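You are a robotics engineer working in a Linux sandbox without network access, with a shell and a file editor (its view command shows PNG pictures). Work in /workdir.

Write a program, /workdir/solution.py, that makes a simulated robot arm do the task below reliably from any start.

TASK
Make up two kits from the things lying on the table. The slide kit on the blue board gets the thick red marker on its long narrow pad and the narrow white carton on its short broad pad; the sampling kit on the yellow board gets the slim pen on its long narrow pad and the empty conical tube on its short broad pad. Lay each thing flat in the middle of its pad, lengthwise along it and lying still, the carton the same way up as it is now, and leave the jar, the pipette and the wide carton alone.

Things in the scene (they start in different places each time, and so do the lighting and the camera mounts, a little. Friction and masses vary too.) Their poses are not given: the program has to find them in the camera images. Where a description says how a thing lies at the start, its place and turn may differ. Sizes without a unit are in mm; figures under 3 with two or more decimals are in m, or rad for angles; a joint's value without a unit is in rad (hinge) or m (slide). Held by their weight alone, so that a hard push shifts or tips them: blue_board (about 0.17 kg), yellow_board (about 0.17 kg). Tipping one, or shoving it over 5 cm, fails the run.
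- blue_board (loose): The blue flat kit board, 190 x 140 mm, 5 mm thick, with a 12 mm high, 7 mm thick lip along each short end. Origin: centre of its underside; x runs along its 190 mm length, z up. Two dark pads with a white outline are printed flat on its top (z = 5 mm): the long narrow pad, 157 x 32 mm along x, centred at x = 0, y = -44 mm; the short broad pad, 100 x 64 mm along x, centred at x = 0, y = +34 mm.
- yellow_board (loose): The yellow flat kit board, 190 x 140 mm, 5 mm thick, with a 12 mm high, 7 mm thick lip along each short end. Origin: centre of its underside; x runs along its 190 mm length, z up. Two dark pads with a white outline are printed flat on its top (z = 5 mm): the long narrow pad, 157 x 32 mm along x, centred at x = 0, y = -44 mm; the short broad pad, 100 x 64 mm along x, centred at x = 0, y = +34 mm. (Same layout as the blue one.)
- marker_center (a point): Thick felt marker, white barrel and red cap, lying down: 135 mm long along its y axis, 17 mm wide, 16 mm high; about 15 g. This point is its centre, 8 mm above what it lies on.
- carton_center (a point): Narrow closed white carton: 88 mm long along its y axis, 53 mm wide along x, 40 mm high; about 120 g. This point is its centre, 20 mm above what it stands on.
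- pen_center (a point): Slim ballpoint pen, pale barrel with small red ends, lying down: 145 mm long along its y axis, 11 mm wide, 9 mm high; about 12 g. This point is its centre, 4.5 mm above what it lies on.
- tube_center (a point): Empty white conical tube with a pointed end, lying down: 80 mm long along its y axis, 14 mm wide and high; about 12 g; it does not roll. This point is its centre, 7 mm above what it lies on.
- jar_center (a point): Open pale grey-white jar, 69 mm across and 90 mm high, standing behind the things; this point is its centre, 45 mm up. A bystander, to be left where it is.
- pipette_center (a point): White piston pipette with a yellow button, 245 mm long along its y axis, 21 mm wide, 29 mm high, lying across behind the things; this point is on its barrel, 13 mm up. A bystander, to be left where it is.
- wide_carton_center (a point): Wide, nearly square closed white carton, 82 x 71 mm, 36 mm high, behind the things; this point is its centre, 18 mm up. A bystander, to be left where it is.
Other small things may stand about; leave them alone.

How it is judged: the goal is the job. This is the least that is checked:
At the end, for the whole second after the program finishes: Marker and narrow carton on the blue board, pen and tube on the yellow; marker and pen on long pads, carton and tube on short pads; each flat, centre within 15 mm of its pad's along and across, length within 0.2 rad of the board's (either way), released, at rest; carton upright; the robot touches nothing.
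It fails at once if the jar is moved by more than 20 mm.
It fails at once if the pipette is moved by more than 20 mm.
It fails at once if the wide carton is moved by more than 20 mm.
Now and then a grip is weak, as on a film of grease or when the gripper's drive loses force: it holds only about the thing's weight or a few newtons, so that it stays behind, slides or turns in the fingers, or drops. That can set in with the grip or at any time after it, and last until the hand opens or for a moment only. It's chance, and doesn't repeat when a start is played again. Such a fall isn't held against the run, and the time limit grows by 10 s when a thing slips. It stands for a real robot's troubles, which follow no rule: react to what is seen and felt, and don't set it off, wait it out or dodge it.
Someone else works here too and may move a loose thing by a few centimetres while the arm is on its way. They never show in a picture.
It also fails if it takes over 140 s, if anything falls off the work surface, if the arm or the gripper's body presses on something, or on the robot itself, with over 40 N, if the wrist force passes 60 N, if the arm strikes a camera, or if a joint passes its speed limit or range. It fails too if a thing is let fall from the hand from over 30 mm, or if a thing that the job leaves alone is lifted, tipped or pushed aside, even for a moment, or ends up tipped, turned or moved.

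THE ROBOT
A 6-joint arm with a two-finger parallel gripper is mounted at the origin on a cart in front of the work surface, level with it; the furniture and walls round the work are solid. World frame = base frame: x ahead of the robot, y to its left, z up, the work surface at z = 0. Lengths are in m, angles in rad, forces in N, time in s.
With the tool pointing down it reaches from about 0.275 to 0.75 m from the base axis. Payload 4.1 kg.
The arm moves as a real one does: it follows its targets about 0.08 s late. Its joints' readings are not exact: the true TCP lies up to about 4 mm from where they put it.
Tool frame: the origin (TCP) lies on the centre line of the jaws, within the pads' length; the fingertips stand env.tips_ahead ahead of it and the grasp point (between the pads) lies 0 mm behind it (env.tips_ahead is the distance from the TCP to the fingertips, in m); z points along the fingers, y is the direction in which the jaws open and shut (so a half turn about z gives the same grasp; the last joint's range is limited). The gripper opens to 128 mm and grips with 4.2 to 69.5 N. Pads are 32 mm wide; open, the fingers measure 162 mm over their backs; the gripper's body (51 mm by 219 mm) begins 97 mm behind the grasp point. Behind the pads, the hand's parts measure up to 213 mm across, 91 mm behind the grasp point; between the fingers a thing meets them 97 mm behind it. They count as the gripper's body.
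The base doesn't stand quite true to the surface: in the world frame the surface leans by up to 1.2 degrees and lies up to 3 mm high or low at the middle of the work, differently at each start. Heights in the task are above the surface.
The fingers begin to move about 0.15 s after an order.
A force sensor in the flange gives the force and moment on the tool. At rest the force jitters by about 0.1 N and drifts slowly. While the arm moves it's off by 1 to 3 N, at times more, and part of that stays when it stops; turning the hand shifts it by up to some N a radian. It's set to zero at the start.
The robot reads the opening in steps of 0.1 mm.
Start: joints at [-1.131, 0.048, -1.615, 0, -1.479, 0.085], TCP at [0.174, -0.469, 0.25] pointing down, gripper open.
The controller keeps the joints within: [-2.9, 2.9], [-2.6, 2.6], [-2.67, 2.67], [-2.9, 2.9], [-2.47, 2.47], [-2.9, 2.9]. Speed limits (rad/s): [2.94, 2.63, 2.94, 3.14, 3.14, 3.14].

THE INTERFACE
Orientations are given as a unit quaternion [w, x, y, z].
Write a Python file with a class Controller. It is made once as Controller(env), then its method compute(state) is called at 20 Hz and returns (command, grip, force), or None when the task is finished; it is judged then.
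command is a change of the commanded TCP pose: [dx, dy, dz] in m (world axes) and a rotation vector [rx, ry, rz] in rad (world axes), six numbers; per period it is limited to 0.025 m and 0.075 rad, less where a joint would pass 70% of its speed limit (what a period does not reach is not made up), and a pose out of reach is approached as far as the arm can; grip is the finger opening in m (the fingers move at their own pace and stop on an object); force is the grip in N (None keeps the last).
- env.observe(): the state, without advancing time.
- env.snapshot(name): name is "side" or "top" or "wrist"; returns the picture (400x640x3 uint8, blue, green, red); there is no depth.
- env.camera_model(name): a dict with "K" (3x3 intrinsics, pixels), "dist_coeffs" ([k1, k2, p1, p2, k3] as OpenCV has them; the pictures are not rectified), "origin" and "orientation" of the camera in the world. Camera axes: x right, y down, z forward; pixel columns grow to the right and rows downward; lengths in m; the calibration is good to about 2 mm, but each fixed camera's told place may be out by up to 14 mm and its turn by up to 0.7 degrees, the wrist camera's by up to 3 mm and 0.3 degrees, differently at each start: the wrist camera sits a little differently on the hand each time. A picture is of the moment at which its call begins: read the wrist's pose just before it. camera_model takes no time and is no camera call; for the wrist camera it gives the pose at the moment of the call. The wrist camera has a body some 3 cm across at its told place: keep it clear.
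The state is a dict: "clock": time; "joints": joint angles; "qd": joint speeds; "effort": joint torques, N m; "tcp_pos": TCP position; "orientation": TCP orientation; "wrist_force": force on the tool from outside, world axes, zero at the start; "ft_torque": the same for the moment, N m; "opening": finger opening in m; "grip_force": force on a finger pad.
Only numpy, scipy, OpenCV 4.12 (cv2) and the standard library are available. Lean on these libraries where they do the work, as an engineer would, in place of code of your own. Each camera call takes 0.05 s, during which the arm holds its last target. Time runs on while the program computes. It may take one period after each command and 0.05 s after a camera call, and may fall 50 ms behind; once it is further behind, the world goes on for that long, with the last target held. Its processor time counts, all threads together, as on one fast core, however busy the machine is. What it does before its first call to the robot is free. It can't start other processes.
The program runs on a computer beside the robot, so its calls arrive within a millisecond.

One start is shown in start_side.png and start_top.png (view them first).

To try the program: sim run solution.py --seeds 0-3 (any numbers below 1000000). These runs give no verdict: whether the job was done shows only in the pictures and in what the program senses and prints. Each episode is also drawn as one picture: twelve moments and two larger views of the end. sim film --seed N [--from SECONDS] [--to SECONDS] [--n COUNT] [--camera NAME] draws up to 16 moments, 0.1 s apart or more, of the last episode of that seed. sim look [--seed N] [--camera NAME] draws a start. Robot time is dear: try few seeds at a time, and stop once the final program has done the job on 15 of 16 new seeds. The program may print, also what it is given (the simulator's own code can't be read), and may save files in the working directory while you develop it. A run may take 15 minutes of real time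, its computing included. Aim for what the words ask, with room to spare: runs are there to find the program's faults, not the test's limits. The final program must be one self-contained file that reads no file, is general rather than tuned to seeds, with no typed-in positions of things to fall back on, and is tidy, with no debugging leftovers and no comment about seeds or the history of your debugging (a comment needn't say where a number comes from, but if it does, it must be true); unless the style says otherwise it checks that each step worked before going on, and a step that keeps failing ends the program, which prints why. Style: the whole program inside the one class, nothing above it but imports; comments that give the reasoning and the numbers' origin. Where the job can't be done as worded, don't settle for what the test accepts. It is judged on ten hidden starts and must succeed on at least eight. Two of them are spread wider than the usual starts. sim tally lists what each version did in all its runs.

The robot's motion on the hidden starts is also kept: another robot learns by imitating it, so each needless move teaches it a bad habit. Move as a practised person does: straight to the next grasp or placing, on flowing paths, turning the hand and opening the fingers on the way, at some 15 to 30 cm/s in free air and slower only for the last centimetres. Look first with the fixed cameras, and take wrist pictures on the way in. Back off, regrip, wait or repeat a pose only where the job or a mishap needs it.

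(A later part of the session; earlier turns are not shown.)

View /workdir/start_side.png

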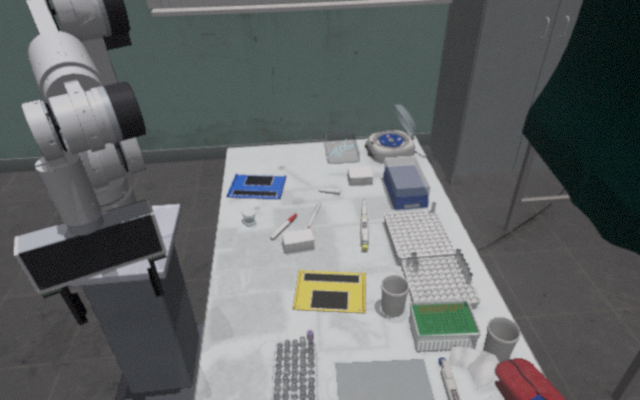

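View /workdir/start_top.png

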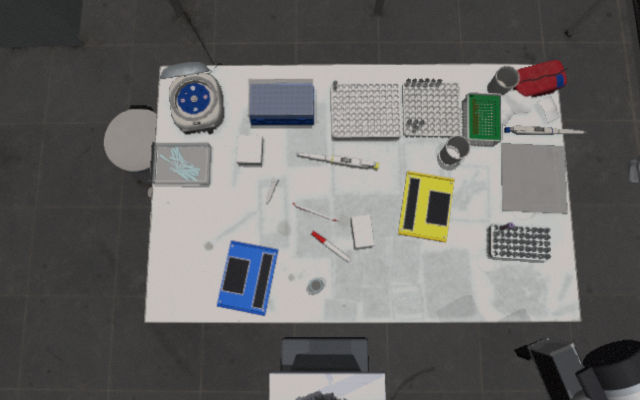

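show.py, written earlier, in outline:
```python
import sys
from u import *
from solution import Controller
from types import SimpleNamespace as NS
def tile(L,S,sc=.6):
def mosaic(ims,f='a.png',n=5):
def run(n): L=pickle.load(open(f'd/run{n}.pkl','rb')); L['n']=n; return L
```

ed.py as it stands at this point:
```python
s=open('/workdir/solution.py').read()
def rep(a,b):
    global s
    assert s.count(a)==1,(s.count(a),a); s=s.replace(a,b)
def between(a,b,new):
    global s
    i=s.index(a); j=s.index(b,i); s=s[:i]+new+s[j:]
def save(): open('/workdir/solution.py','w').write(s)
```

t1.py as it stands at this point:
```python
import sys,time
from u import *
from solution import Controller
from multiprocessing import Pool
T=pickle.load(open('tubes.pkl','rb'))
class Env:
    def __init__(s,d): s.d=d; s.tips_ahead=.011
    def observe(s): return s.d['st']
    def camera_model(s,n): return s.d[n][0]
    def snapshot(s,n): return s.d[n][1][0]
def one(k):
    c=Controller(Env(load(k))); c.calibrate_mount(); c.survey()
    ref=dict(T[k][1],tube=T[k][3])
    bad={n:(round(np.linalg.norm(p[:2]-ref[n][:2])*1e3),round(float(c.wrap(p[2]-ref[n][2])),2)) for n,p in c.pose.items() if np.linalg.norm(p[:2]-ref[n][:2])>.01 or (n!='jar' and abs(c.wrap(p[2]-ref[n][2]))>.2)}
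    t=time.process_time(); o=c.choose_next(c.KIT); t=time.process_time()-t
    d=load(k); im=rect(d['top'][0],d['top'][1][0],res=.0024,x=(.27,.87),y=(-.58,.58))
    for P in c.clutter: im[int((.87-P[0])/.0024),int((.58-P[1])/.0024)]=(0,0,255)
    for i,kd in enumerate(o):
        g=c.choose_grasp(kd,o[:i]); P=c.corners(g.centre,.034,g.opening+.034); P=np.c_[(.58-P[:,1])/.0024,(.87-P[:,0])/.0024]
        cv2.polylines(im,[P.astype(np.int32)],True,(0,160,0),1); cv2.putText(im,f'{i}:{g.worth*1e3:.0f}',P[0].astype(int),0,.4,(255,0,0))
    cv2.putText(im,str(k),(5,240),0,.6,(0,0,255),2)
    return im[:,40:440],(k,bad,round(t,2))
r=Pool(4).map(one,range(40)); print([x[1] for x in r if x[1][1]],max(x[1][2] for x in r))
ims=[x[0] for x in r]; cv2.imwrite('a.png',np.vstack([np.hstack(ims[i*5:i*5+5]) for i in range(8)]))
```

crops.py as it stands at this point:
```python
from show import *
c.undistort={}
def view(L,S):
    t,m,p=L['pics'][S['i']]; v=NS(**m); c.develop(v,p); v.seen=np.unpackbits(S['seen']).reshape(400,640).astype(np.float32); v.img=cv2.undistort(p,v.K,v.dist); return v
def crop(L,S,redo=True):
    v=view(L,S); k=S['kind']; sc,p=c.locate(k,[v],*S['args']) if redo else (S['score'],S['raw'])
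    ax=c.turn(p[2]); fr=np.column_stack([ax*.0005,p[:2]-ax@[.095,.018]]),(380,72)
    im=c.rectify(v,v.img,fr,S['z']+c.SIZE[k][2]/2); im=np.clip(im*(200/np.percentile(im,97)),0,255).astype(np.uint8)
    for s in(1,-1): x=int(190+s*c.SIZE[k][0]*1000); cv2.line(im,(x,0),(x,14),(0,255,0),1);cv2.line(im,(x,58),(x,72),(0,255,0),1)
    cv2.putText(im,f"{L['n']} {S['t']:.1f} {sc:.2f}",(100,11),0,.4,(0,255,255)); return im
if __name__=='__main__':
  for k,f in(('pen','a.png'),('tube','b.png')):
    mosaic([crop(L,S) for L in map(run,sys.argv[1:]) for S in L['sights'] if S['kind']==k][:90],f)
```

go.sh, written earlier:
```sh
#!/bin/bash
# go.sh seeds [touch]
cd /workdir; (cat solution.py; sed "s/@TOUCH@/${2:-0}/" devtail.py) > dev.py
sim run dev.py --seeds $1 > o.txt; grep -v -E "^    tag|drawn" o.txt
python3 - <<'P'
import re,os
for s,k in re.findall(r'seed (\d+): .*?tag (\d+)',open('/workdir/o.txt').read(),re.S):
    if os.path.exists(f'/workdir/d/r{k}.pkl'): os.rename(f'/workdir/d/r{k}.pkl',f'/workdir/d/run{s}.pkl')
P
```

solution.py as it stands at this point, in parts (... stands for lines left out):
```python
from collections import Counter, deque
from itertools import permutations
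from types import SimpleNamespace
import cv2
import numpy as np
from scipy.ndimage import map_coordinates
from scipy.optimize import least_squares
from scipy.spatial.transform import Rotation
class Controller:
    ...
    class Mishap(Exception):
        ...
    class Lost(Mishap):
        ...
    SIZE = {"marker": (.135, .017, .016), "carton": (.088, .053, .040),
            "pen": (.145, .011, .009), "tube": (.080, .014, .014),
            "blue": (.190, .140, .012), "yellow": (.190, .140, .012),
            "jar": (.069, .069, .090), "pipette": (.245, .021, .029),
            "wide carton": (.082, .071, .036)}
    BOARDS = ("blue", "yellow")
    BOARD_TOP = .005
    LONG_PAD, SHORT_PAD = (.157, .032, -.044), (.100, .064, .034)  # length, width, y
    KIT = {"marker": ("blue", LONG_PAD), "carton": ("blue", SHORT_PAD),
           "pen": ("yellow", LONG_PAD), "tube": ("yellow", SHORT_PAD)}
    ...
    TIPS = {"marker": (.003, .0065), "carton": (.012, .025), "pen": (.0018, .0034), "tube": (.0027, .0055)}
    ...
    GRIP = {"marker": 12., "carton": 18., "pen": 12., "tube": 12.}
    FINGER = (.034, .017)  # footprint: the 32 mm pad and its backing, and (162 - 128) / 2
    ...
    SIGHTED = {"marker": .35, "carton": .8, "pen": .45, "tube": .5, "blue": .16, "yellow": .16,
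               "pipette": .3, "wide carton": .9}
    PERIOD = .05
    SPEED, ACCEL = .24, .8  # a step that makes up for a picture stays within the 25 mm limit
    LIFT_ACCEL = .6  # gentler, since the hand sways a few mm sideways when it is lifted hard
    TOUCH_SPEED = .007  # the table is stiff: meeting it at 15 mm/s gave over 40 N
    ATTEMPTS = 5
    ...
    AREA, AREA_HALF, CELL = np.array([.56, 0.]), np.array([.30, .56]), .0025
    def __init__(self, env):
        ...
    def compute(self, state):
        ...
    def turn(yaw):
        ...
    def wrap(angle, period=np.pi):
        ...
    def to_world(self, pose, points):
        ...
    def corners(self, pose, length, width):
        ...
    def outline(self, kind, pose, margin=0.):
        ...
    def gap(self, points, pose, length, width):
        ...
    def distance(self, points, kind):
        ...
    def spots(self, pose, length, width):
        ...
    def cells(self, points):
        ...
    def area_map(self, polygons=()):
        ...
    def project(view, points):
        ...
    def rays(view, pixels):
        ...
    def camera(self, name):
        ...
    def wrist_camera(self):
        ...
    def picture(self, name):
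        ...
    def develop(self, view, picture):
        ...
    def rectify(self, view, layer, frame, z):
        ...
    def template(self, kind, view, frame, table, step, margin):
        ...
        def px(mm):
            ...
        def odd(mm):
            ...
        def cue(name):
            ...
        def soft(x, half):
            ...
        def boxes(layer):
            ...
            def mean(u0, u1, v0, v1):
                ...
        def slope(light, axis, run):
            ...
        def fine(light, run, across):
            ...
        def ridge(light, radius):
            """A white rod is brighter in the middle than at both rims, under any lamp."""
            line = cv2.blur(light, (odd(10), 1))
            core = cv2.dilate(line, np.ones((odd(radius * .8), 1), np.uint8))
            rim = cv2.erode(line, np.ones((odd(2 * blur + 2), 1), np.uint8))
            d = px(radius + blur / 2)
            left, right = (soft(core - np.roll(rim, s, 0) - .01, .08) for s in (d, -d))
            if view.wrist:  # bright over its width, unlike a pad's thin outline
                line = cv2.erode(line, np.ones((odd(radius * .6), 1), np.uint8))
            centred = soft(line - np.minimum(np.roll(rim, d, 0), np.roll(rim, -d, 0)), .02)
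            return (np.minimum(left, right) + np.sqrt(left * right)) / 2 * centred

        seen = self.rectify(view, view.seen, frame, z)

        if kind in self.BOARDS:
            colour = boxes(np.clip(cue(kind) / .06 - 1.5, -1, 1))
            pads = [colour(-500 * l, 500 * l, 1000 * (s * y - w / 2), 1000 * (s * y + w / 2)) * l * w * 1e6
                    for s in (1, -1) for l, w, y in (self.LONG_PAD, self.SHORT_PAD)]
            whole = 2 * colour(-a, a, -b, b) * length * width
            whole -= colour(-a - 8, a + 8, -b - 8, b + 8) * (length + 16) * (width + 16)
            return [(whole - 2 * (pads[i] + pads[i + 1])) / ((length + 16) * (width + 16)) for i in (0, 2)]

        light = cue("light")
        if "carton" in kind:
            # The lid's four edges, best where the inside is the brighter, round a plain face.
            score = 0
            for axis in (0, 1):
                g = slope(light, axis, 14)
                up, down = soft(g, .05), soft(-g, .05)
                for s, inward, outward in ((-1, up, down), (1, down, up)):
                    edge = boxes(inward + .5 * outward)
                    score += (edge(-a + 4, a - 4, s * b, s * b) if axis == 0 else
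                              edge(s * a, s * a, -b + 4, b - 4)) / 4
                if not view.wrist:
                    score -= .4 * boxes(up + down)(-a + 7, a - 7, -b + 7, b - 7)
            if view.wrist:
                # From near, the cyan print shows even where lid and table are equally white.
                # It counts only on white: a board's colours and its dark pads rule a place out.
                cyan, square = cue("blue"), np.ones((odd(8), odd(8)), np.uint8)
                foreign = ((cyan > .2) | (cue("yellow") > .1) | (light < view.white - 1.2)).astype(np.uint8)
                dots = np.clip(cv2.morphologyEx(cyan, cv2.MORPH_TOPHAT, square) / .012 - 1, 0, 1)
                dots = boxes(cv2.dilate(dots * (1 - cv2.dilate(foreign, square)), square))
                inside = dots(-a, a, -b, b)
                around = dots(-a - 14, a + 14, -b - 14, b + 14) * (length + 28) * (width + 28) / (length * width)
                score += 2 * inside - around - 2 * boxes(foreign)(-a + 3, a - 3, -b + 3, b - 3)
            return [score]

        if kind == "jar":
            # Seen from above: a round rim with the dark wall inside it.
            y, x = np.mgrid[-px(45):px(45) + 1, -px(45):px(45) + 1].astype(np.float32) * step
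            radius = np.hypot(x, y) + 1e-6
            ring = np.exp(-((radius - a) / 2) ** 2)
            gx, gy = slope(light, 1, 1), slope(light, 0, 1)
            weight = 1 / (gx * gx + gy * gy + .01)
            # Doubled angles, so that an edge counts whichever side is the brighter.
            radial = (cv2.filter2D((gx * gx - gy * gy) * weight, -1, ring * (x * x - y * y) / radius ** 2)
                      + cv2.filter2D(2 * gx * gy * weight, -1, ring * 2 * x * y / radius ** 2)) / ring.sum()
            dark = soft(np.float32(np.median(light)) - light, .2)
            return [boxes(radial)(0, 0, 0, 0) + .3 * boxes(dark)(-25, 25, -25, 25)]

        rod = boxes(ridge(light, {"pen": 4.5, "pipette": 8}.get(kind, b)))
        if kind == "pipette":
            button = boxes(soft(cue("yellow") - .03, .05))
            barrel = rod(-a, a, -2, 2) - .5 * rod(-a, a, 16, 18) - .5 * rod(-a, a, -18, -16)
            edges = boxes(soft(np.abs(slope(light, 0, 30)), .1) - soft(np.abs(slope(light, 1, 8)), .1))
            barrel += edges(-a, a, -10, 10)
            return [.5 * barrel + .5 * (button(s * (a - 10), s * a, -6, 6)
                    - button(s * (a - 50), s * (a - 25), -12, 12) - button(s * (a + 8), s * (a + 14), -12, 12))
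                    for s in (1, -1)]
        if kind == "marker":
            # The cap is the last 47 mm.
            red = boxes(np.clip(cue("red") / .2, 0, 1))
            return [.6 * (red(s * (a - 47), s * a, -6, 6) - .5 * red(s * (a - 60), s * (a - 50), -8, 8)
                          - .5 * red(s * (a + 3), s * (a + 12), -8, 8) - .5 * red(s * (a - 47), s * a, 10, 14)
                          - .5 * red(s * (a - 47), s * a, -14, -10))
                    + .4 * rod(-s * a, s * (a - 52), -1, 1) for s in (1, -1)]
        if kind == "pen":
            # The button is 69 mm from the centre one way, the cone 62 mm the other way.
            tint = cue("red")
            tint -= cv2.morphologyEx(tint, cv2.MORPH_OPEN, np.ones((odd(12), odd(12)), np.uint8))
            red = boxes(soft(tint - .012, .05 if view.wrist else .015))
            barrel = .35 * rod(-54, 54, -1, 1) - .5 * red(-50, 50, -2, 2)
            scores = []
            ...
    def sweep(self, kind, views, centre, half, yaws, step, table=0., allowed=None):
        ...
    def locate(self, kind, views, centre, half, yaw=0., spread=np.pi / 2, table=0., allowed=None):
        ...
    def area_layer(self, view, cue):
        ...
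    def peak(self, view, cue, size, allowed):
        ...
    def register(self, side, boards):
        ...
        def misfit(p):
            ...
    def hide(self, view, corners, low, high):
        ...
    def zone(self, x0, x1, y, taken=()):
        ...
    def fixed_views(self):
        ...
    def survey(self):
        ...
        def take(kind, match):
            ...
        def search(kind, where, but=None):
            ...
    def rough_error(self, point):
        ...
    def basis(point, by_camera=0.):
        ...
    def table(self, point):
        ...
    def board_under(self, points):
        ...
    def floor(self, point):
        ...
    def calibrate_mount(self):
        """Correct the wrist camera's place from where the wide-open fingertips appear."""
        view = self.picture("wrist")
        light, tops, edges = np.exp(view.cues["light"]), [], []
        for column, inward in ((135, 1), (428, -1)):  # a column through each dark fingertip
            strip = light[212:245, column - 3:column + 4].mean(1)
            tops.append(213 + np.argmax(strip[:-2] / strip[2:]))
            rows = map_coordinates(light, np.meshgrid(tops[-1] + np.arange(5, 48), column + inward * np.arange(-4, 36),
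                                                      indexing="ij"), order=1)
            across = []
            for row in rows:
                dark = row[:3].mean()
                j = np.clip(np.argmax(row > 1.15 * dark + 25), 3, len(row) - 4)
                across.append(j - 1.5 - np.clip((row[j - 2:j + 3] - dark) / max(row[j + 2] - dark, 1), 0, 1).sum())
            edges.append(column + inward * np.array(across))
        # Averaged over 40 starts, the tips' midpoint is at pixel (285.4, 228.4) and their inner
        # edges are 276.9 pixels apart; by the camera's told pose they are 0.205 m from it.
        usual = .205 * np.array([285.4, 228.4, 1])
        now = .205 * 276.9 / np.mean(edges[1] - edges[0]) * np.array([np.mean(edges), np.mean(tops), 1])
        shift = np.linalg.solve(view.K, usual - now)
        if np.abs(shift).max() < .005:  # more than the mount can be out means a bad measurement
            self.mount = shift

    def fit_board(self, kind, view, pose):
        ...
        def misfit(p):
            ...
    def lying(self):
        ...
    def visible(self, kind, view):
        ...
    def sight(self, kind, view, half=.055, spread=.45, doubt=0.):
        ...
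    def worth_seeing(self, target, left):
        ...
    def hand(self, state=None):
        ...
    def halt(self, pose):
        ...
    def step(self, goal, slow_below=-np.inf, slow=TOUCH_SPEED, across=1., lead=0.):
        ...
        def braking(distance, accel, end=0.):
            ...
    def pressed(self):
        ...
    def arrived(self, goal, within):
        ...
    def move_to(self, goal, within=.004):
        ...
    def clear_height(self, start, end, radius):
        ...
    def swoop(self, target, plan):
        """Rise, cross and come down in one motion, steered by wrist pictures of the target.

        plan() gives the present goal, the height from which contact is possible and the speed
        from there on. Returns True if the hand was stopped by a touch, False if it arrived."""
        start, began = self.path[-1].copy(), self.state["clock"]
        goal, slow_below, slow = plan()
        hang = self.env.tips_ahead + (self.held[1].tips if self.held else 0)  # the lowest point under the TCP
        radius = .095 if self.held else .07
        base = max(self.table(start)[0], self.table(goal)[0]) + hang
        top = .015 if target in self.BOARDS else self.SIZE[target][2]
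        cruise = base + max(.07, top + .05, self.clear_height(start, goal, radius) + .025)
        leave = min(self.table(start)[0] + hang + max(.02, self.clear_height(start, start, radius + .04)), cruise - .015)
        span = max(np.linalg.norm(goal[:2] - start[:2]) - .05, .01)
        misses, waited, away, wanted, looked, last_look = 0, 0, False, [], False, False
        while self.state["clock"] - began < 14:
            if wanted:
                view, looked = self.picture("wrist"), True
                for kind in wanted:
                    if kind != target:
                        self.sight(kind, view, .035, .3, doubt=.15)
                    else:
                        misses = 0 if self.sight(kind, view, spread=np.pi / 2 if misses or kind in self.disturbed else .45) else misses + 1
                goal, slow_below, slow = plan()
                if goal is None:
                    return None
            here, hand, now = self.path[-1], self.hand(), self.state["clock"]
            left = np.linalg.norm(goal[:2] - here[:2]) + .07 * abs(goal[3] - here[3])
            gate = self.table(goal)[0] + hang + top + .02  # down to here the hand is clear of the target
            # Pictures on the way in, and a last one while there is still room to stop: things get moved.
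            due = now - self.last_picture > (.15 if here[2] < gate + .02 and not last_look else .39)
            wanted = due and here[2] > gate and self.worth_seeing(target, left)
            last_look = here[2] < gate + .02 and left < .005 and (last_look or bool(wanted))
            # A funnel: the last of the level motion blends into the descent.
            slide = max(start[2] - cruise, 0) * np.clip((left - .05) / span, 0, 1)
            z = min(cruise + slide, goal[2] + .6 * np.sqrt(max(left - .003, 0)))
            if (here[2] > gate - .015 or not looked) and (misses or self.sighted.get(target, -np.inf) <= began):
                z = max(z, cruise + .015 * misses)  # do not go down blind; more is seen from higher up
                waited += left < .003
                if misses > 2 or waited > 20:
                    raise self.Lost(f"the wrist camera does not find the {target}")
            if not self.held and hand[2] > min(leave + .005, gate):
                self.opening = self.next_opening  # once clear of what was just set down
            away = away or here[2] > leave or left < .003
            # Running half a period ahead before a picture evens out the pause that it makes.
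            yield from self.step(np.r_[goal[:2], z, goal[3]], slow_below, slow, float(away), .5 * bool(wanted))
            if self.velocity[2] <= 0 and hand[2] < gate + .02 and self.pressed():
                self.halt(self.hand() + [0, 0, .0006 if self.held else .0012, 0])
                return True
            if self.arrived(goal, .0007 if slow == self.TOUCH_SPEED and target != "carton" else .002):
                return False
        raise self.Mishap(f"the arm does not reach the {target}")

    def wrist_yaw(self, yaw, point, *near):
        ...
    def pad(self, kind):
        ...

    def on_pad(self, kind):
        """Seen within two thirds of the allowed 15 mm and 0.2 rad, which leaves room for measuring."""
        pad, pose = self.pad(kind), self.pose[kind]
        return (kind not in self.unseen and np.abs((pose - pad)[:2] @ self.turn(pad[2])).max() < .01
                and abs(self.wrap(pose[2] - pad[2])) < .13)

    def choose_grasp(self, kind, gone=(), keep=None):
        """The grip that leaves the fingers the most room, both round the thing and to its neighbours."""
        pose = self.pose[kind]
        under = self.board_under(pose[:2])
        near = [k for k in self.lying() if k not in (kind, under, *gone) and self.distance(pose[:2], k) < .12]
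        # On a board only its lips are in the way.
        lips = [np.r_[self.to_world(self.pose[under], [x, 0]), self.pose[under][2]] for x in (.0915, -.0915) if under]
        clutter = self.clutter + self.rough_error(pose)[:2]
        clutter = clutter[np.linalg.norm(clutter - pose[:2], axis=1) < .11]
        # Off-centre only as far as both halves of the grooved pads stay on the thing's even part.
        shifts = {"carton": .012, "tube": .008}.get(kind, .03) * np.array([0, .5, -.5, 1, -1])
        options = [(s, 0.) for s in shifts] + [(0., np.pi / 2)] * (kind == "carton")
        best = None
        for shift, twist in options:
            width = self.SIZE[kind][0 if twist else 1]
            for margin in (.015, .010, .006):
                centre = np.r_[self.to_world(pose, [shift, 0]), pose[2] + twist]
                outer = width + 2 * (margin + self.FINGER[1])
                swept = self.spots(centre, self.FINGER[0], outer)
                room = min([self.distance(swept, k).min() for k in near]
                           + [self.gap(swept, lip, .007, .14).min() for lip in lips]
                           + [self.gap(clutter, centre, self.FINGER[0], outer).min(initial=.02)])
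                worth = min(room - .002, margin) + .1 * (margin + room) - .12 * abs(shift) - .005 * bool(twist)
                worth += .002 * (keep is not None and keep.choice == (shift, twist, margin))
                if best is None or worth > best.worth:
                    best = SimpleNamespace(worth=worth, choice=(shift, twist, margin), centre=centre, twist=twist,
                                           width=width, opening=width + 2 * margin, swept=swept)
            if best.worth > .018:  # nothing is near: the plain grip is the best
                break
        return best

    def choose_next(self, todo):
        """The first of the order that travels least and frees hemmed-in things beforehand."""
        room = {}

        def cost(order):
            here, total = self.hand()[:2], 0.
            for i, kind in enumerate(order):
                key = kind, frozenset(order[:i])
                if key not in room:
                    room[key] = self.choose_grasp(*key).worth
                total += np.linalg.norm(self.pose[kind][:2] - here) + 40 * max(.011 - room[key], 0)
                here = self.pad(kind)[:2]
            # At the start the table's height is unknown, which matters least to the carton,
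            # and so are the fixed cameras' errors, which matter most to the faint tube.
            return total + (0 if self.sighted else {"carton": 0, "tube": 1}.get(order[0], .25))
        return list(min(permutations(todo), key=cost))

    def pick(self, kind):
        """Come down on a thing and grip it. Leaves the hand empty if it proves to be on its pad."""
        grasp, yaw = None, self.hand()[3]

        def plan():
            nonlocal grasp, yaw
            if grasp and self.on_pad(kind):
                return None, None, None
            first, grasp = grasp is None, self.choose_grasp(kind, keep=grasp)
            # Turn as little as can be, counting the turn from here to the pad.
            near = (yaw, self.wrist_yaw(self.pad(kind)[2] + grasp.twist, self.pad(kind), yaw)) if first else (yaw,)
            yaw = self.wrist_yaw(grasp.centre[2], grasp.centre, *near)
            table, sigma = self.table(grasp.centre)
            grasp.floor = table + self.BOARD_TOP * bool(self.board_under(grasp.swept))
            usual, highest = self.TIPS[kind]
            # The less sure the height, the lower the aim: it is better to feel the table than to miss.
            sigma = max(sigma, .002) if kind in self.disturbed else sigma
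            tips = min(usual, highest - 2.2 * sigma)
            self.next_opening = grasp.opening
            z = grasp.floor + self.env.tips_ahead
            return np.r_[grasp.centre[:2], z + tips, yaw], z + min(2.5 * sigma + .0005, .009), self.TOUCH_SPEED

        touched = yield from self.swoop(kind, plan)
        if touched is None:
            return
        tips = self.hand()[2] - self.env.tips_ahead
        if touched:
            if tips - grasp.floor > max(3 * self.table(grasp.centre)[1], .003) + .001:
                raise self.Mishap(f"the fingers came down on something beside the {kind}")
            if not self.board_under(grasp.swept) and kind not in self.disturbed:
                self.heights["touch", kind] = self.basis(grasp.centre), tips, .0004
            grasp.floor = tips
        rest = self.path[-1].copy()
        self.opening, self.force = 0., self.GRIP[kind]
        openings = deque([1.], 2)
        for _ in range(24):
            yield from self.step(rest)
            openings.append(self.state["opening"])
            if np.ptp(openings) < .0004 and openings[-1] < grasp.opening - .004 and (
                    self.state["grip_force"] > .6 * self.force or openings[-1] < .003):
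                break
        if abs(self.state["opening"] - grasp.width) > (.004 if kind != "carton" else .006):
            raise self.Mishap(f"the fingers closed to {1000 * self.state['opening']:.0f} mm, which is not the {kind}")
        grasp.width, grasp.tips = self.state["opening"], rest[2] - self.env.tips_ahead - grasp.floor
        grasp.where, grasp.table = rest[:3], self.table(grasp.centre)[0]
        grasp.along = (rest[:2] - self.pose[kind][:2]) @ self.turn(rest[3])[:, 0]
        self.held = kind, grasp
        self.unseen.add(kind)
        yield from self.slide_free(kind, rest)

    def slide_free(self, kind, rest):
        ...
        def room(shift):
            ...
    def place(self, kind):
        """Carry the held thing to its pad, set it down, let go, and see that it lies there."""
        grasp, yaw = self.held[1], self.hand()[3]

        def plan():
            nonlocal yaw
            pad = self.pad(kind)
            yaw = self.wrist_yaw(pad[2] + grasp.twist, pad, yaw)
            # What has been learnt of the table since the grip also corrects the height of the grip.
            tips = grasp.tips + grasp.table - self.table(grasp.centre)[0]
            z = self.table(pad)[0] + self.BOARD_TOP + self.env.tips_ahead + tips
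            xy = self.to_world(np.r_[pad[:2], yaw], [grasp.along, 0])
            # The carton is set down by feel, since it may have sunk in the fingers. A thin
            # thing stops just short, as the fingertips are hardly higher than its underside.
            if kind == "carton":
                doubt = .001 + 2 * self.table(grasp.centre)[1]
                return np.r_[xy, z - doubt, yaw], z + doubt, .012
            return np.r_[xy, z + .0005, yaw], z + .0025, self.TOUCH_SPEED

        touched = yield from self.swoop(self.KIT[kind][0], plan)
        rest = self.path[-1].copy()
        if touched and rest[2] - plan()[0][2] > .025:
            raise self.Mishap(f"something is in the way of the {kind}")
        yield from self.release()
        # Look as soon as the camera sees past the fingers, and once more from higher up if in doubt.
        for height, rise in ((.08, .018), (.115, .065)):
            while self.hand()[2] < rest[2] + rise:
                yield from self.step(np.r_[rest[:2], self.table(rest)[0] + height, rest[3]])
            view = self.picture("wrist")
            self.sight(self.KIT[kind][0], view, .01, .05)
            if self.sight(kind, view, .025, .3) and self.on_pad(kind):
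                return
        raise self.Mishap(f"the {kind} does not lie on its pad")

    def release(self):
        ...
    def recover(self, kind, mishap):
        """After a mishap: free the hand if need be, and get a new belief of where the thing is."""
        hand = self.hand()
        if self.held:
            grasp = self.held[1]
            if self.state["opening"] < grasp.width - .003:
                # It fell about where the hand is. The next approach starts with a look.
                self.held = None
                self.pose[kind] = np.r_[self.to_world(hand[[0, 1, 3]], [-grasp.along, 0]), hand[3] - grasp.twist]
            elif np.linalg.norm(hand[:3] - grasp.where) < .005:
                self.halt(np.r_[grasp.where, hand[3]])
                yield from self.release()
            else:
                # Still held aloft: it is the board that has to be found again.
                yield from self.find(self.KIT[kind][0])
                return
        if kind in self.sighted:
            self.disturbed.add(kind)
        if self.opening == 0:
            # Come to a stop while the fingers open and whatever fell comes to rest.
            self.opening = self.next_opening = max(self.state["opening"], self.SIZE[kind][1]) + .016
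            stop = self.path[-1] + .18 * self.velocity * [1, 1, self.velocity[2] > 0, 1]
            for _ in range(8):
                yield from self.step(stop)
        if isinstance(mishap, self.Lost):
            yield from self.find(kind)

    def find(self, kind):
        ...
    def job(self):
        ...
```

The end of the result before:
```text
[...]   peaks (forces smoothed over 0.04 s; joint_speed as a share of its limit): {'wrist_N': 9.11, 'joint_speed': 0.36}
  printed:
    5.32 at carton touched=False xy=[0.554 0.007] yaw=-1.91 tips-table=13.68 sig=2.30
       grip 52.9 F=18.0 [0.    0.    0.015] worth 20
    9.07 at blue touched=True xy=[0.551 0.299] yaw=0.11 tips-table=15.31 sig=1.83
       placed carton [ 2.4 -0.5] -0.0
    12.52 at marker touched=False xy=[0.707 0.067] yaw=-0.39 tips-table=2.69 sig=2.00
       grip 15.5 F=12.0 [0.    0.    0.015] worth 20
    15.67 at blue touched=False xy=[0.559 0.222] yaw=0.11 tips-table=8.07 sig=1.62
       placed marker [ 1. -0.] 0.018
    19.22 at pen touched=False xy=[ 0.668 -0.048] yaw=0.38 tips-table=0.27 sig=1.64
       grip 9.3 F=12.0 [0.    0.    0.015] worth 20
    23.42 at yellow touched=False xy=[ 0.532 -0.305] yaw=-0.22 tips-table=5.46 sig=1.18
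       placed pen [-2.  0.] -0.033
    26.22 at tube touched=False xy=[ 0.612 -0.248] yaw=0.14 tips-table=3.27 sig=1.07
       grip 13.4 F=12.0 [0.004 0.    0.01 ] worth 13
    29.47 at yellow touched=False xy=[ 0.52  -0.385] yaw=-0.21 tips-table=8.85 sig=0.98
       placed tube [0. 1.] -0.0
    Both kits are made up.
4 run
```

```bash
cd /workdir; python3 - <<'E'
from show import *
L=run(10); A=[tile(L,S) for S in L['sights'] if 16<S['t']<25 and S['kind']=='marker'][:10]; 
L=run(12); A+=[tile(L,S) for S in L['sights'] if 7<S['t']<9 and S['kind']=='carton'][:5]
A+=[tile(L,S) for S in L['sights'] if 17<S['t']<20.3 and S['kind']=='tube'][:5]
A+=[tile(L,S) for S in L['sights'] if 27.5<S['t']<29 or S['t']>34.5][:10]
mosaic(A); plot(run(26))
E
```

View /workdir/a.png

View /workdir/b.png

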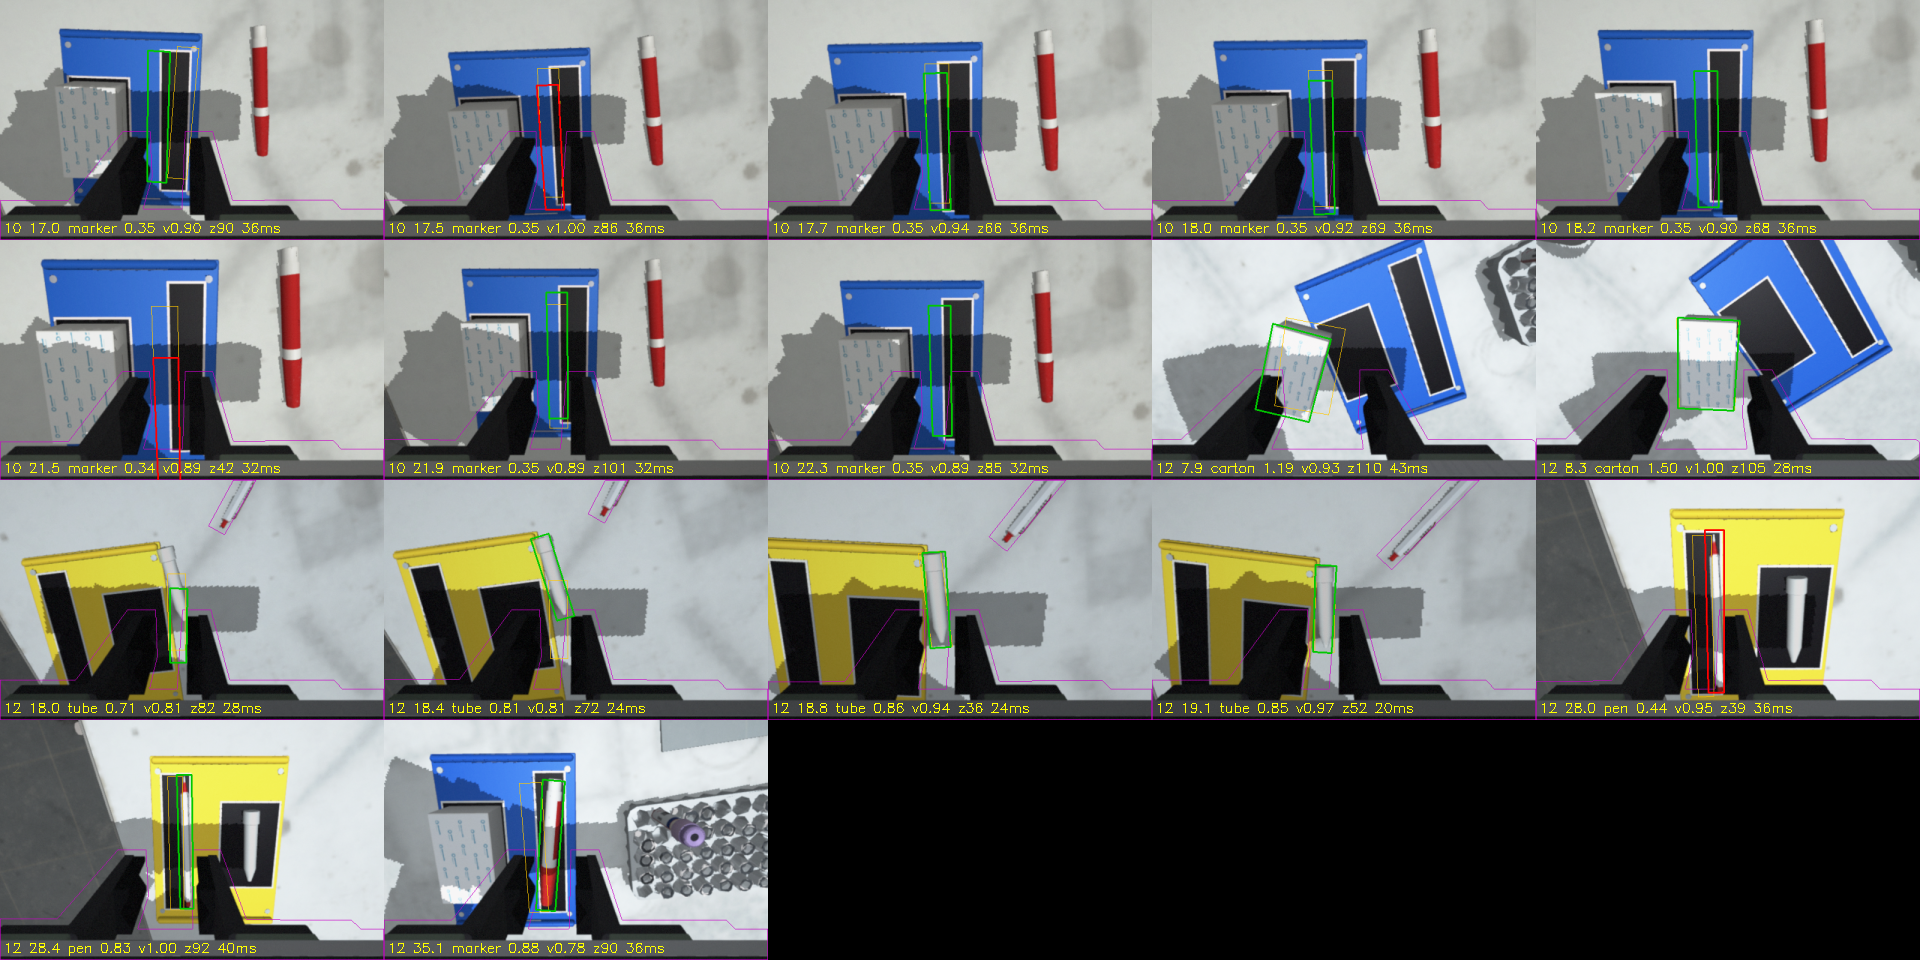

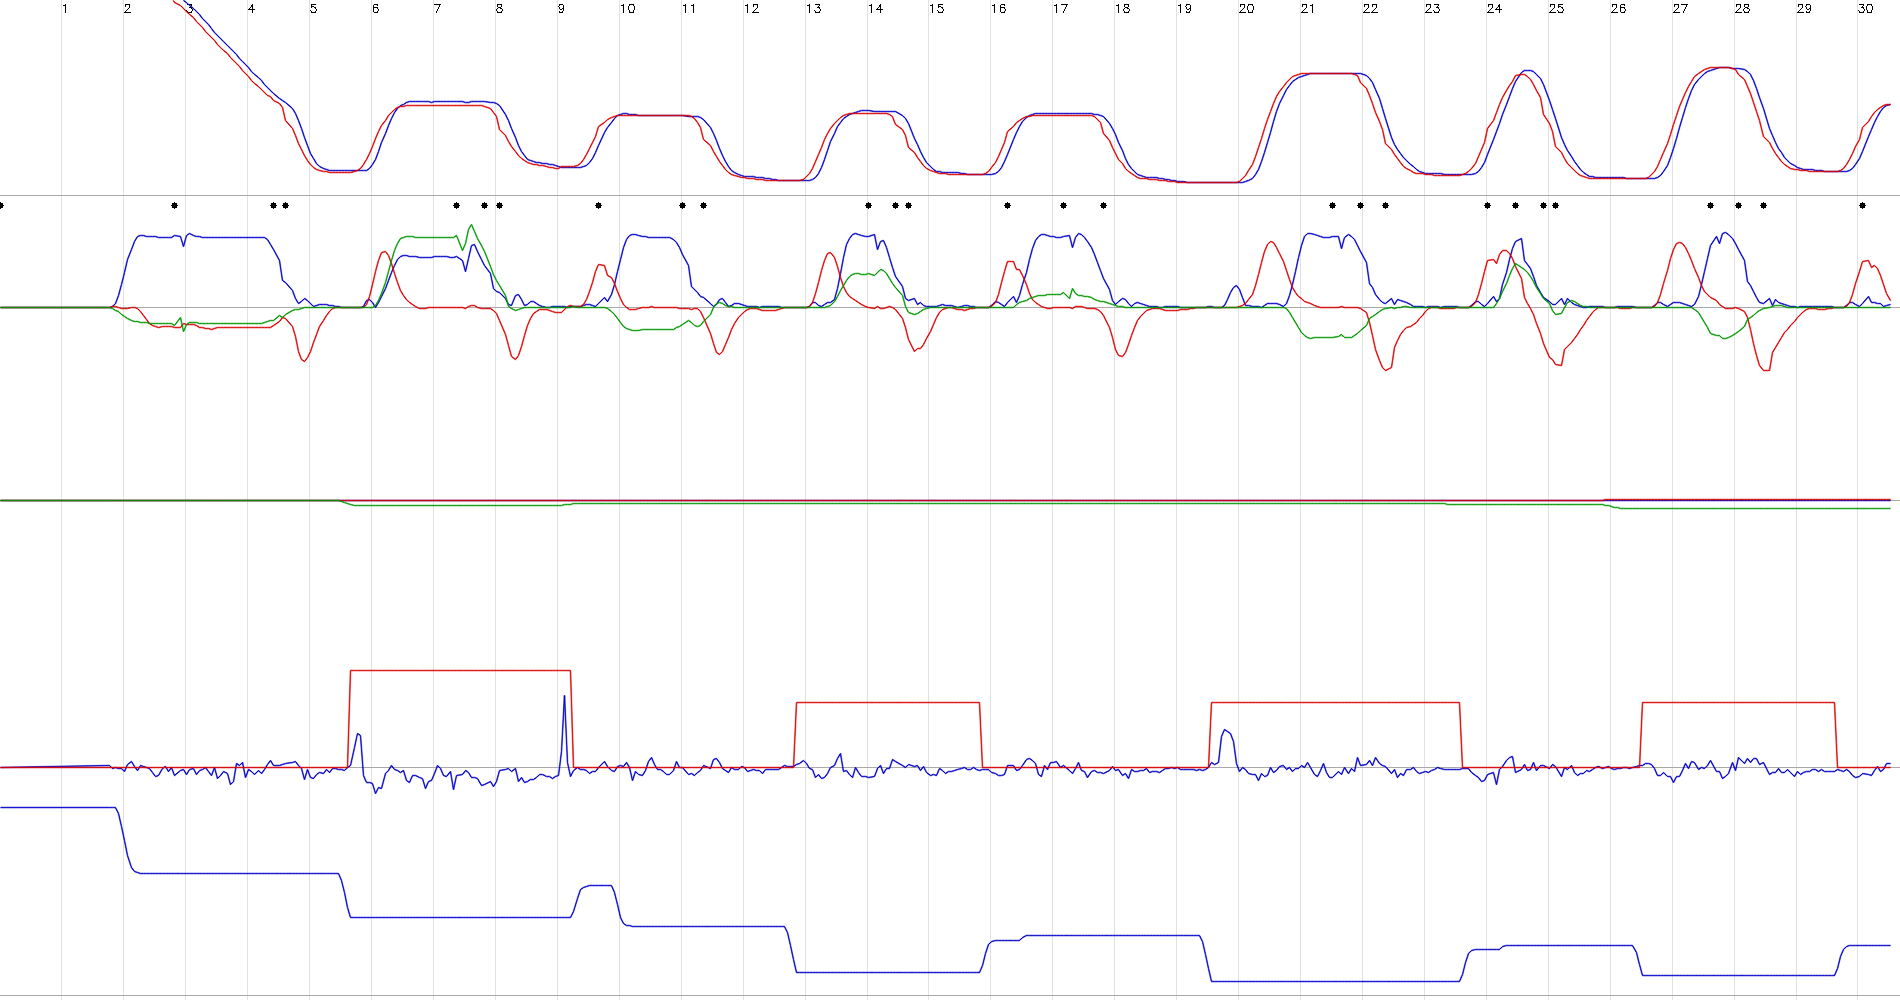

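```bash
cd /workdir; python3 - <<'E'
from ed import *
between('            # The cap is the last 47 mm.','        if kind == "pen":','''            # The cap is the last 47 mm, then comes a white band. The barrel is white too,
            # unless the marker has rolled and shows its red label.
            red = boxes(np.clip(cue("red") / .2, 0, 1))
            scores = []
            for s in (1, -1):
                around = (red(s * (a - 55), s * (a - 50), -6, 6) + red(s * (a + 3), s * (a + 12), -8, 8)
                          + red(s * (a - 47), s * a, 10, 14) + red(s * (a - 47), s * a, -14, -10))
                barrel = np.maximum(rod(-s * a, s * (a - 52), -1, 1), red(-s * 50, s * 8, -5, 5))
                scores.append((red(s * (a - 47), s * a, -6, 6) - around / 2) * (.6 + .4 * barrel))
            return scores
''')
rep('''            if self.arrived(goal, .0007''','''            if not blind and self.arrived(goal, .0007''')
rep('''            if (here[2] > gate - .015 or not looked) and (misses or self.sighted.get(target, -np.inf) <= began):
''','''            blind = misses or self.sighted.get(target, -np.inf) <= began
            if blind:
''')
rep("misses, waited, away, wanted, looked, last_look = 0, 0, False, [], False, False","misses, waited, away, wanted, last_look = 0, 0, False, [], False")
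rep('view, looked = self.picture("wrist"), True','view = self.picture("wrist")')
rep("if misses > 2 or waited > 20:","if misses > 2 or waited > 40:")
between('    def choose_grasp(','    def choose_next(','''    def choose_grasp(self, kind, gone=(), keep=None):
        """The grip that leaves the fingers the most room, both round the thing and to its neighbours."""
        pose = self.pose[kind]
        near = [k for k in self.lying() if k not in (kind, *gone) and self.distance(pose[:2], k) < .12]
        lips = [np.r_[self.to_world(self.pose[k], [x, 0]), self.pose[k][2]]
                for k in near if k in self.BOARDS for x in (.0915, -.0915)]
        clutter = self.clutter + self.rough_error(pose)[:2]
        clutter = clutter[np.linalg.norm(clutter - pose[:2], axis=1) < .11]
        # Off-centre only as far as both halves of the grooved pads stay on the thing's even part.
        shifts = {"carton": .012, "tube": .008}.get(kind, .03) * np.array([0, .5, -.5, 1, -1])
        options = [(s, 0.) for s in shifts] + [(0., np.pi / 2)] * (kind == "carton")
        best = None
        for shift, twist in options:
            width = self.SIZE[kind][0 if twist else 1]
            centre = np.r_[self.to_world(pose, [shift, 0]), pose[2] + twist]
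            for margin in (.015, .010, .006, .004):
                outer = width + 2 * (margin + self.FINGER[1])
                swept = self.spots(centre, self.FINGER[0], outer)
                gaps = [(self.gap(clutter, centre, self.FINGER[0], outer).min(initial=.02), 0.)]
                gaps += [(self.gap(swept, lip, .007, .14).min(), .012) for lip in lips]
                for k in near:
                    if k not in self.BOARDS:
                        gaps.append((self.distance(swept, k).min(), self.SIZE[k][2]))
                    elif self.distance(pose[:2], k) > 0 and kind != "carton":
                        # At a pinch a fingertip can stop on a board's flat edge and still grip.
                        gaps.append((max(self.distance(swept, k).min(), 0), self.BOARD_TOP))
                room = min(gaps)[0]
                worth = min(room - .002, margin) + .1 * (margin + room) - .12 * abs(shift) - .005 * bool(twist)
                worth += .002 * (keep is not None and keep.choice == (shift, twist, margin))
                if best is None or worth > best.worth:
                    best = SimpleNamespace(worth=worth, choice=(shift, twist, margin), centre=centre, twist=twist,
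                                           width=width, opening=width + 2 * margin, swept=swept,
                                           graze=max((h for g, h in gaps if g < .002), default=0.))
            if best.worth > .018:  # nothing is near: the plain grip is the best
                break
        return best

''')
between('''            table, sigma = self.table(grasp.centre)
''','''        rest = self.path[-1].copy()
        self.opening, self.force''','''            table, sigma = self.table(grasp.centre)
            usual, highest = self.TIPS[kind]
            # The less sure the height, the lower the aim: it is better to feel the table than to miss.
            sigma = max(sigma, .002) if kind in self.disturbed else sigma
            z = self.floor(grasp.centre) + min(usual, highest - 2.2 * sigma)
            slow_below = max(self.floor(grasp.centre), table + grasp.graze) + 2.5 * sigma + .0005
            self.next_opening = grasp.opening
            ahead = self.env.tips_ahead
            return np.r_[grasp.centre[:2], z + ahead, yaw], slow_below + ahead, self.TOUCH_SPEED

        touched = yield from self.swoop(kind, plan)
        if touched is None:
            return
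        floor = self.floor(grasp.centre)
        if touched:
            tips, (table, sigma) = self.hand()[2] - self.env.tips_ahead, self.table(grasp.centre)
            by_board = min(self.distance(grasp.swept, b).min() for b in self.BOARDS) < .004
            if tips - table > max(3 * sigma, .003) + .001 + self.BOARD_TOP * by_board:
                raise self.Mishap(f"the fingers came down on something beside the {kind}")
            if not by_board:
                self.heights["touch", kind] = self.basis(grasp.centre), tips, .0004
                floor = tips
''')
rep("rest[2] - self.env.tips_ahead - grasp.floor","rest[2] - self.env.tips_ahead - floor")
rep('''            raise self.Mishap(f"the fingers closed to''','''            raise self.Lost(f"the fingers closed to''')
between('''            # The carton is set down by feel''','''        touched = yield from self.swoop(self.KIT''','''            # The carton is set down by feel, and so is a thing that may have been gripped askew.
            # Otherwise a thin thing stops just short: the fingertips are hardly above its underside.
            doubt = .006 if kind in self.disturbed else .001 + 2 * self.table(grasp.centre)[1]
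            if kind == "carton":
                return np.r_[xy, z - doubt, yaw], z + doubt, .012
            return np.r_[xy, z + .0005, yaw], z + max(doubt, .0025), self.TOUCH_SPEED

''')
rep('''                # It fell about where the hand is. The next approach starts with a look.
                self.held = None
                self.pose[kind] = np.r_[self.to_world(hand[[0, 1, 3]], [-grasp.along, 0]), hand[3] - grasp.twist]
''','''                # It stayed behind, or it fell about where the hand is and may have bounced away.
                self.held = None
                if np.linalg.norm(hand[:2] - grasp.where[:2]) > .01:
                    self.pose[kind], lost = np.r_[hand[:2], hand[3] - grasp.twist], True
''')
rep('''        hand = self.hand()
        if self.held:''','''        hand, lost = self.hand(), isinstance(mishap, self.Lost)
        if self.held:''')
rep("        if isinstance(mishap, self.Lost):\n","        if lost:\n")
rep('''        raise self.Mishap(f"the {kind} does not lie on its pad")''','''        raise (self.Lost if kind in self.unseen else self.Mishap)(f"the {kind} does not lie on its pad")''')
save()
E
OMP_NUM_THREADS=1 OPENBLAS_NUM_THREADS=1 python3 t1.py; cat > c3.py <<'E'
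from crops import *
r=[]
for L in map(run,sys.argv[1:]):
    for S in L['sights']:
        if S['kind']=='marker' and S['score']>.4:
            s,p=c.locate('marker',[view(L,S)],*S['args'][:5]); r.append((round(s,2),round(float(np.linalg.norm(p[:2]-S['raw'][:2]))*1e3),L['n'],round(S['t'],1),round(float(S['vis']),2)))
print(sorted(r)[:12],max(x[1] for x in r))
L=run(10)
for S in L['sights']:
    if S['kind']=='marker' and 16<S['t']<19: print(c.locate('marker',[view(L,S)],S['guess'][:2],.11,0,np.pi/2,S['z']))
E
python3 c3.py 1 2 3 4 5 6 7 8 9 11 12 20 23 24 26; ./go.sh 10,13,14 0 "carton=.15,pen=.16,marker=.12,tube=.12"
```

```text
[(15, {'tube': (10, 0.43)}, 0.03), (18, {'tube': (10, -0.03)}, 0.03), (23, {'tube': (11, -0.11)}, 0.06)] 0.07
[(0.23, 3, '3', 28.9, 0.72), (0.35, 0, '3', 22.8, 0.79), (0.41, 0, '20', 10.0, 1.0), (0.49, 0, '5', 11.2, 0.83), (0.5, 0, '7', 20.6, 0.83), (0.57, 0, '11', 23.8, 1.0), (0.58, 1, '1', 22.0, 0.89), (0.62, 0, '4', 10.1, 0.89), (0.67, 1, '3', 23.2, 0.94), (0.71, 0, '20', 10.4, 1.0), (0.71, 0, '26', 11.0, 1.0), (0.71, 0, '3', 20.4, 1.0)] 3
(0.8554590118401004, array([0.51427224, 0.19975515, 3.07210397]))
(0.8574185266171326, array([0.5147999 , 0.19933324, 3.05432619]))
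(0.8580998250403221, array([0.51479819, 0.19931555, 3.03654841]))
(0.8573058373785305, array([0.51487932, 0.19947204, 3.03654841]))
(0.8548300589183211, array([0.51498522, 0.19963071, 3.03654841]))
seed 10: ran (54.98 s, 2.23 s of it while the program computed)
  peaks (forces smoothed over 0.04 s; joint_speed as a share of its limit): {'wrist_N': 16.99, 'joint_speed': 0.54}
  printed:
    5.18 at carton touched=False xy=[ 0.636 -0.053] yaw=-1.81 tips-table=13.86 sig=2.21
       grip 52.9 F=18.0 [0.    0.    0.006] worth 10
       inject drop carton [ 0.557  0.232  0.099 -0.753]
    7.7 s: the carton slipped out of the fingers
    10.03 at carton touched=False xy=[0.532 0.297] yaw=-0.59 tips-table=18.49 sig=1.02
       grip 52.9 F=18.0 [-0.006  0.     0.015] worth 20
    12.43 at blue touched=True xy=[0.51  0.368] yaw=-0.22 tips-table=18.53 sig=1.10
       placed carton [ 0.4 -1.3] -0.0
    15.53 at marker touched=False xy=[0.602 0.151] yaw=-0.89 tips-table=3.68 sig=1.08
       grip 15.6 F=12.0 [0.    0.    0.015] worth 20
       inject drop marker [ 0.563  0.205  0.094 -0.632]
    17.3 s: the marker slipped out of the fingers
    20.33 at marker touched=False xy=[0.513 0.18 ] yaw=-0.05 tips-table=2.45 sig=0.93
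       grip 16.2 F=12.0 [0.    0.    0.015] worth 20
    23.23 at blue touched=True xy=[0.499 0.291] yaw=-0.21 tips-table=8.32 sig=1.01
       placed marker [0.3 2.6] 0.018
    26.83 at tube touched=False xy=[ 0.537 -0.057] yaw=0.54 tips-table=3.37 sig=0.98
       grip 13.4 F=12.0 [0.    0.    0.015] worth 20
       inject drop tube [ 0.451 -0.291  0.092  0.302]
    29.2 s: the tube slipped out of the fingers
    32.18 at tube touched=False xy=[ 0.438 -0.401] yaw=0.33 tips-table=6.74 sig=1.01
       grip 13.4 F=12.0 [0.    0.    0.015] worth 20
    34.78 at yellow touched=False xy=[ 0.412 -0.394] yaw=0.20 tips-table=7.08 sig=0.98
       placed tube [-1.  3.] 0.0
    38.28 at pen touched=False xy=[ 0.643 -0.207] yaw=-1.14 tips-table=1.11 sig=1.30
       grip 9.3 F=12.0 [0.    0.    0.015] worth 20
       inject drop pen [ 0.538 -0.254  0.133 -0.571]
    40.5 s: the pen slipped out of the fingers
    44.0 s: the wrist camera does not find the pen
    49.83 at pen touched=False xy=[ 0.513 -0.252] yaw=-0.08 tips-table=-0.38 sig=0.81
       grip 10.2 F=12.0 [0.03  0.    0.006] worth 6
    52.68 at yellow touched=False xy=[ 0.426 -0.312] yaw=0.20 tips-table=5.47 sig=0.73
       placed pen [ 0.  -1.1] -0.033
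    Both kits are made up.
seed 13: ran (70.46 s, 6.96 s of it while the program computed)
  peaks (forces smoothed over 0.04 s; joint_speed as a share of its limit): {'wrist_N': 15.93, 'joint_speed': 0.5}; upsets: ['marker was moved 32 mm at 4.0 s']
  printed:
    5.28 at carton touched=False xy=[ 0.648 -0.037] yaw=-0.37 tips-table=13.67 sig=3.28
       grip 52.9 F=18.0 [0.    0.    0.015] worth 20
       inject drop carton [ 0.619 -0.149  0.096 -0.275]
    7.2 s: the carton slipped out of the fingers
    12.5 s: the wrist camera does not find the carton
    14.7 s: the wrist camera does not find the carton
    19.0 s: the wrist camera does not find the carton
    23.4 s: the wrist camera does not find the carton
    29.82 at tube touched=True xy=[0.447 0.062] yaw=-0.31 tips-table=1.40 sig=2.24
       grip 13.4 F=12.0 [0.    0.    0.015] worth 20
       inject drop tube [ 0.481  0.161  0.09  -0.307]
    31.6 s: the tube slipped out of the fingers
    34.52 at tube touched=False xy=[0.506 0.259] yaw=-0.65 tips-table=6.76 sig=0.62
       grip 13.4 F=12.0 [0.    0.    0.015] worth 20
    37.23 at yellow touched=False xy=[0.519 0.274] yaw=-0.31 tips-table=6.98 sig=0.66
       placed tube [0.1 1. ] -0.06
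    40.17 at pen touched=False xy=[0.684 0.139] yaw=0.12 tips-table=2.05 sig=0.93
       grip 9.0 F=11.8 [0.    0.    0.015] worth 20
       inject drop pen [ 0.627  0.224  0.092 -0.055]
    42.1 s: the pen slipped out of the fingers
    49.9 s: the wrist camera does not find the pen
    55.2 s: the wrist camera does not find the pen
    60.6 s: the wrist camera does not find the pen
    66.1 s: the wrist camera does not find the pen
    Stopping: the pen failed 5 times.
seed 14: ran (47.46 s, 1.51 s of it while the program computed)
  peaks (forces smoothed over 0.04 s; joint_speed as a share of its limit): {'wrist_N': 21.07, 'joint_speed': 0.45}
  printed:
    4.62 at carton touched=False xy=[ 0.537 -0.141] yaw=0.52 tips-table=13.50 sig=3.45
       grip 52.9 F=18.0 [0.    0.    0.015] worth 20
       inject drop carton [ 0.547 -0.16   0.093  0.488]
    6.3 s: the carton slipped out of the fingers
    8.57 at carton touched=False xy=[ 0.567 -0.204] yaw=0.39 tips-table=13.59 sig=1.10
       grip 52.9 F=18.0 [0.    0.    0.015] worth 20
    11.32 at blue touched=True xy=[ 0.606 -0.298] yaw=0.21 tips-table=17.79 sig=0.78
       placed carton [ 2.1 -2. ] -0.027
    15.07 at tube touched=False xy=[ 0.503 -0.009] yaw=0.08 tips-table=2.05 sig=1.78
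       grip 13.4 F=12.0 [0.    0.    0.015] worth 20
       inject drop tube [0.544 0.088 0.089 0.122]
    17.1 s: the tube slipped out of the fingers
    25.02 at tube touched=False xy=[0.592 0.157] yaw=0.06 tips-table=6.77 sig=0.77
    25.5 s: the fingers closed to 0 mm, which is not the tube
    33.02 at tube touched=False xy=[0.558 0.289] yaw=0.35 tips-table=6.56 sig=0.90
    33.6 s: the fingers closed to 0 mm, which is not the tube
    37.08 at tube touched=False xy=[0.545 0.286] yaw=0.35 tips-table=6.46 sig=0.90
    37.6 s: the fingers closed to 0 mm, which is not the tube
    44.08 at tube touched=False xy=[0.553 0.281] yaw=0.21 tips-table=6.57 sig=0.87
    44.6 s: the fingers closed to 0 mm, which is not the tube
    Stopping: the tube failed 5 times.
3 run
```

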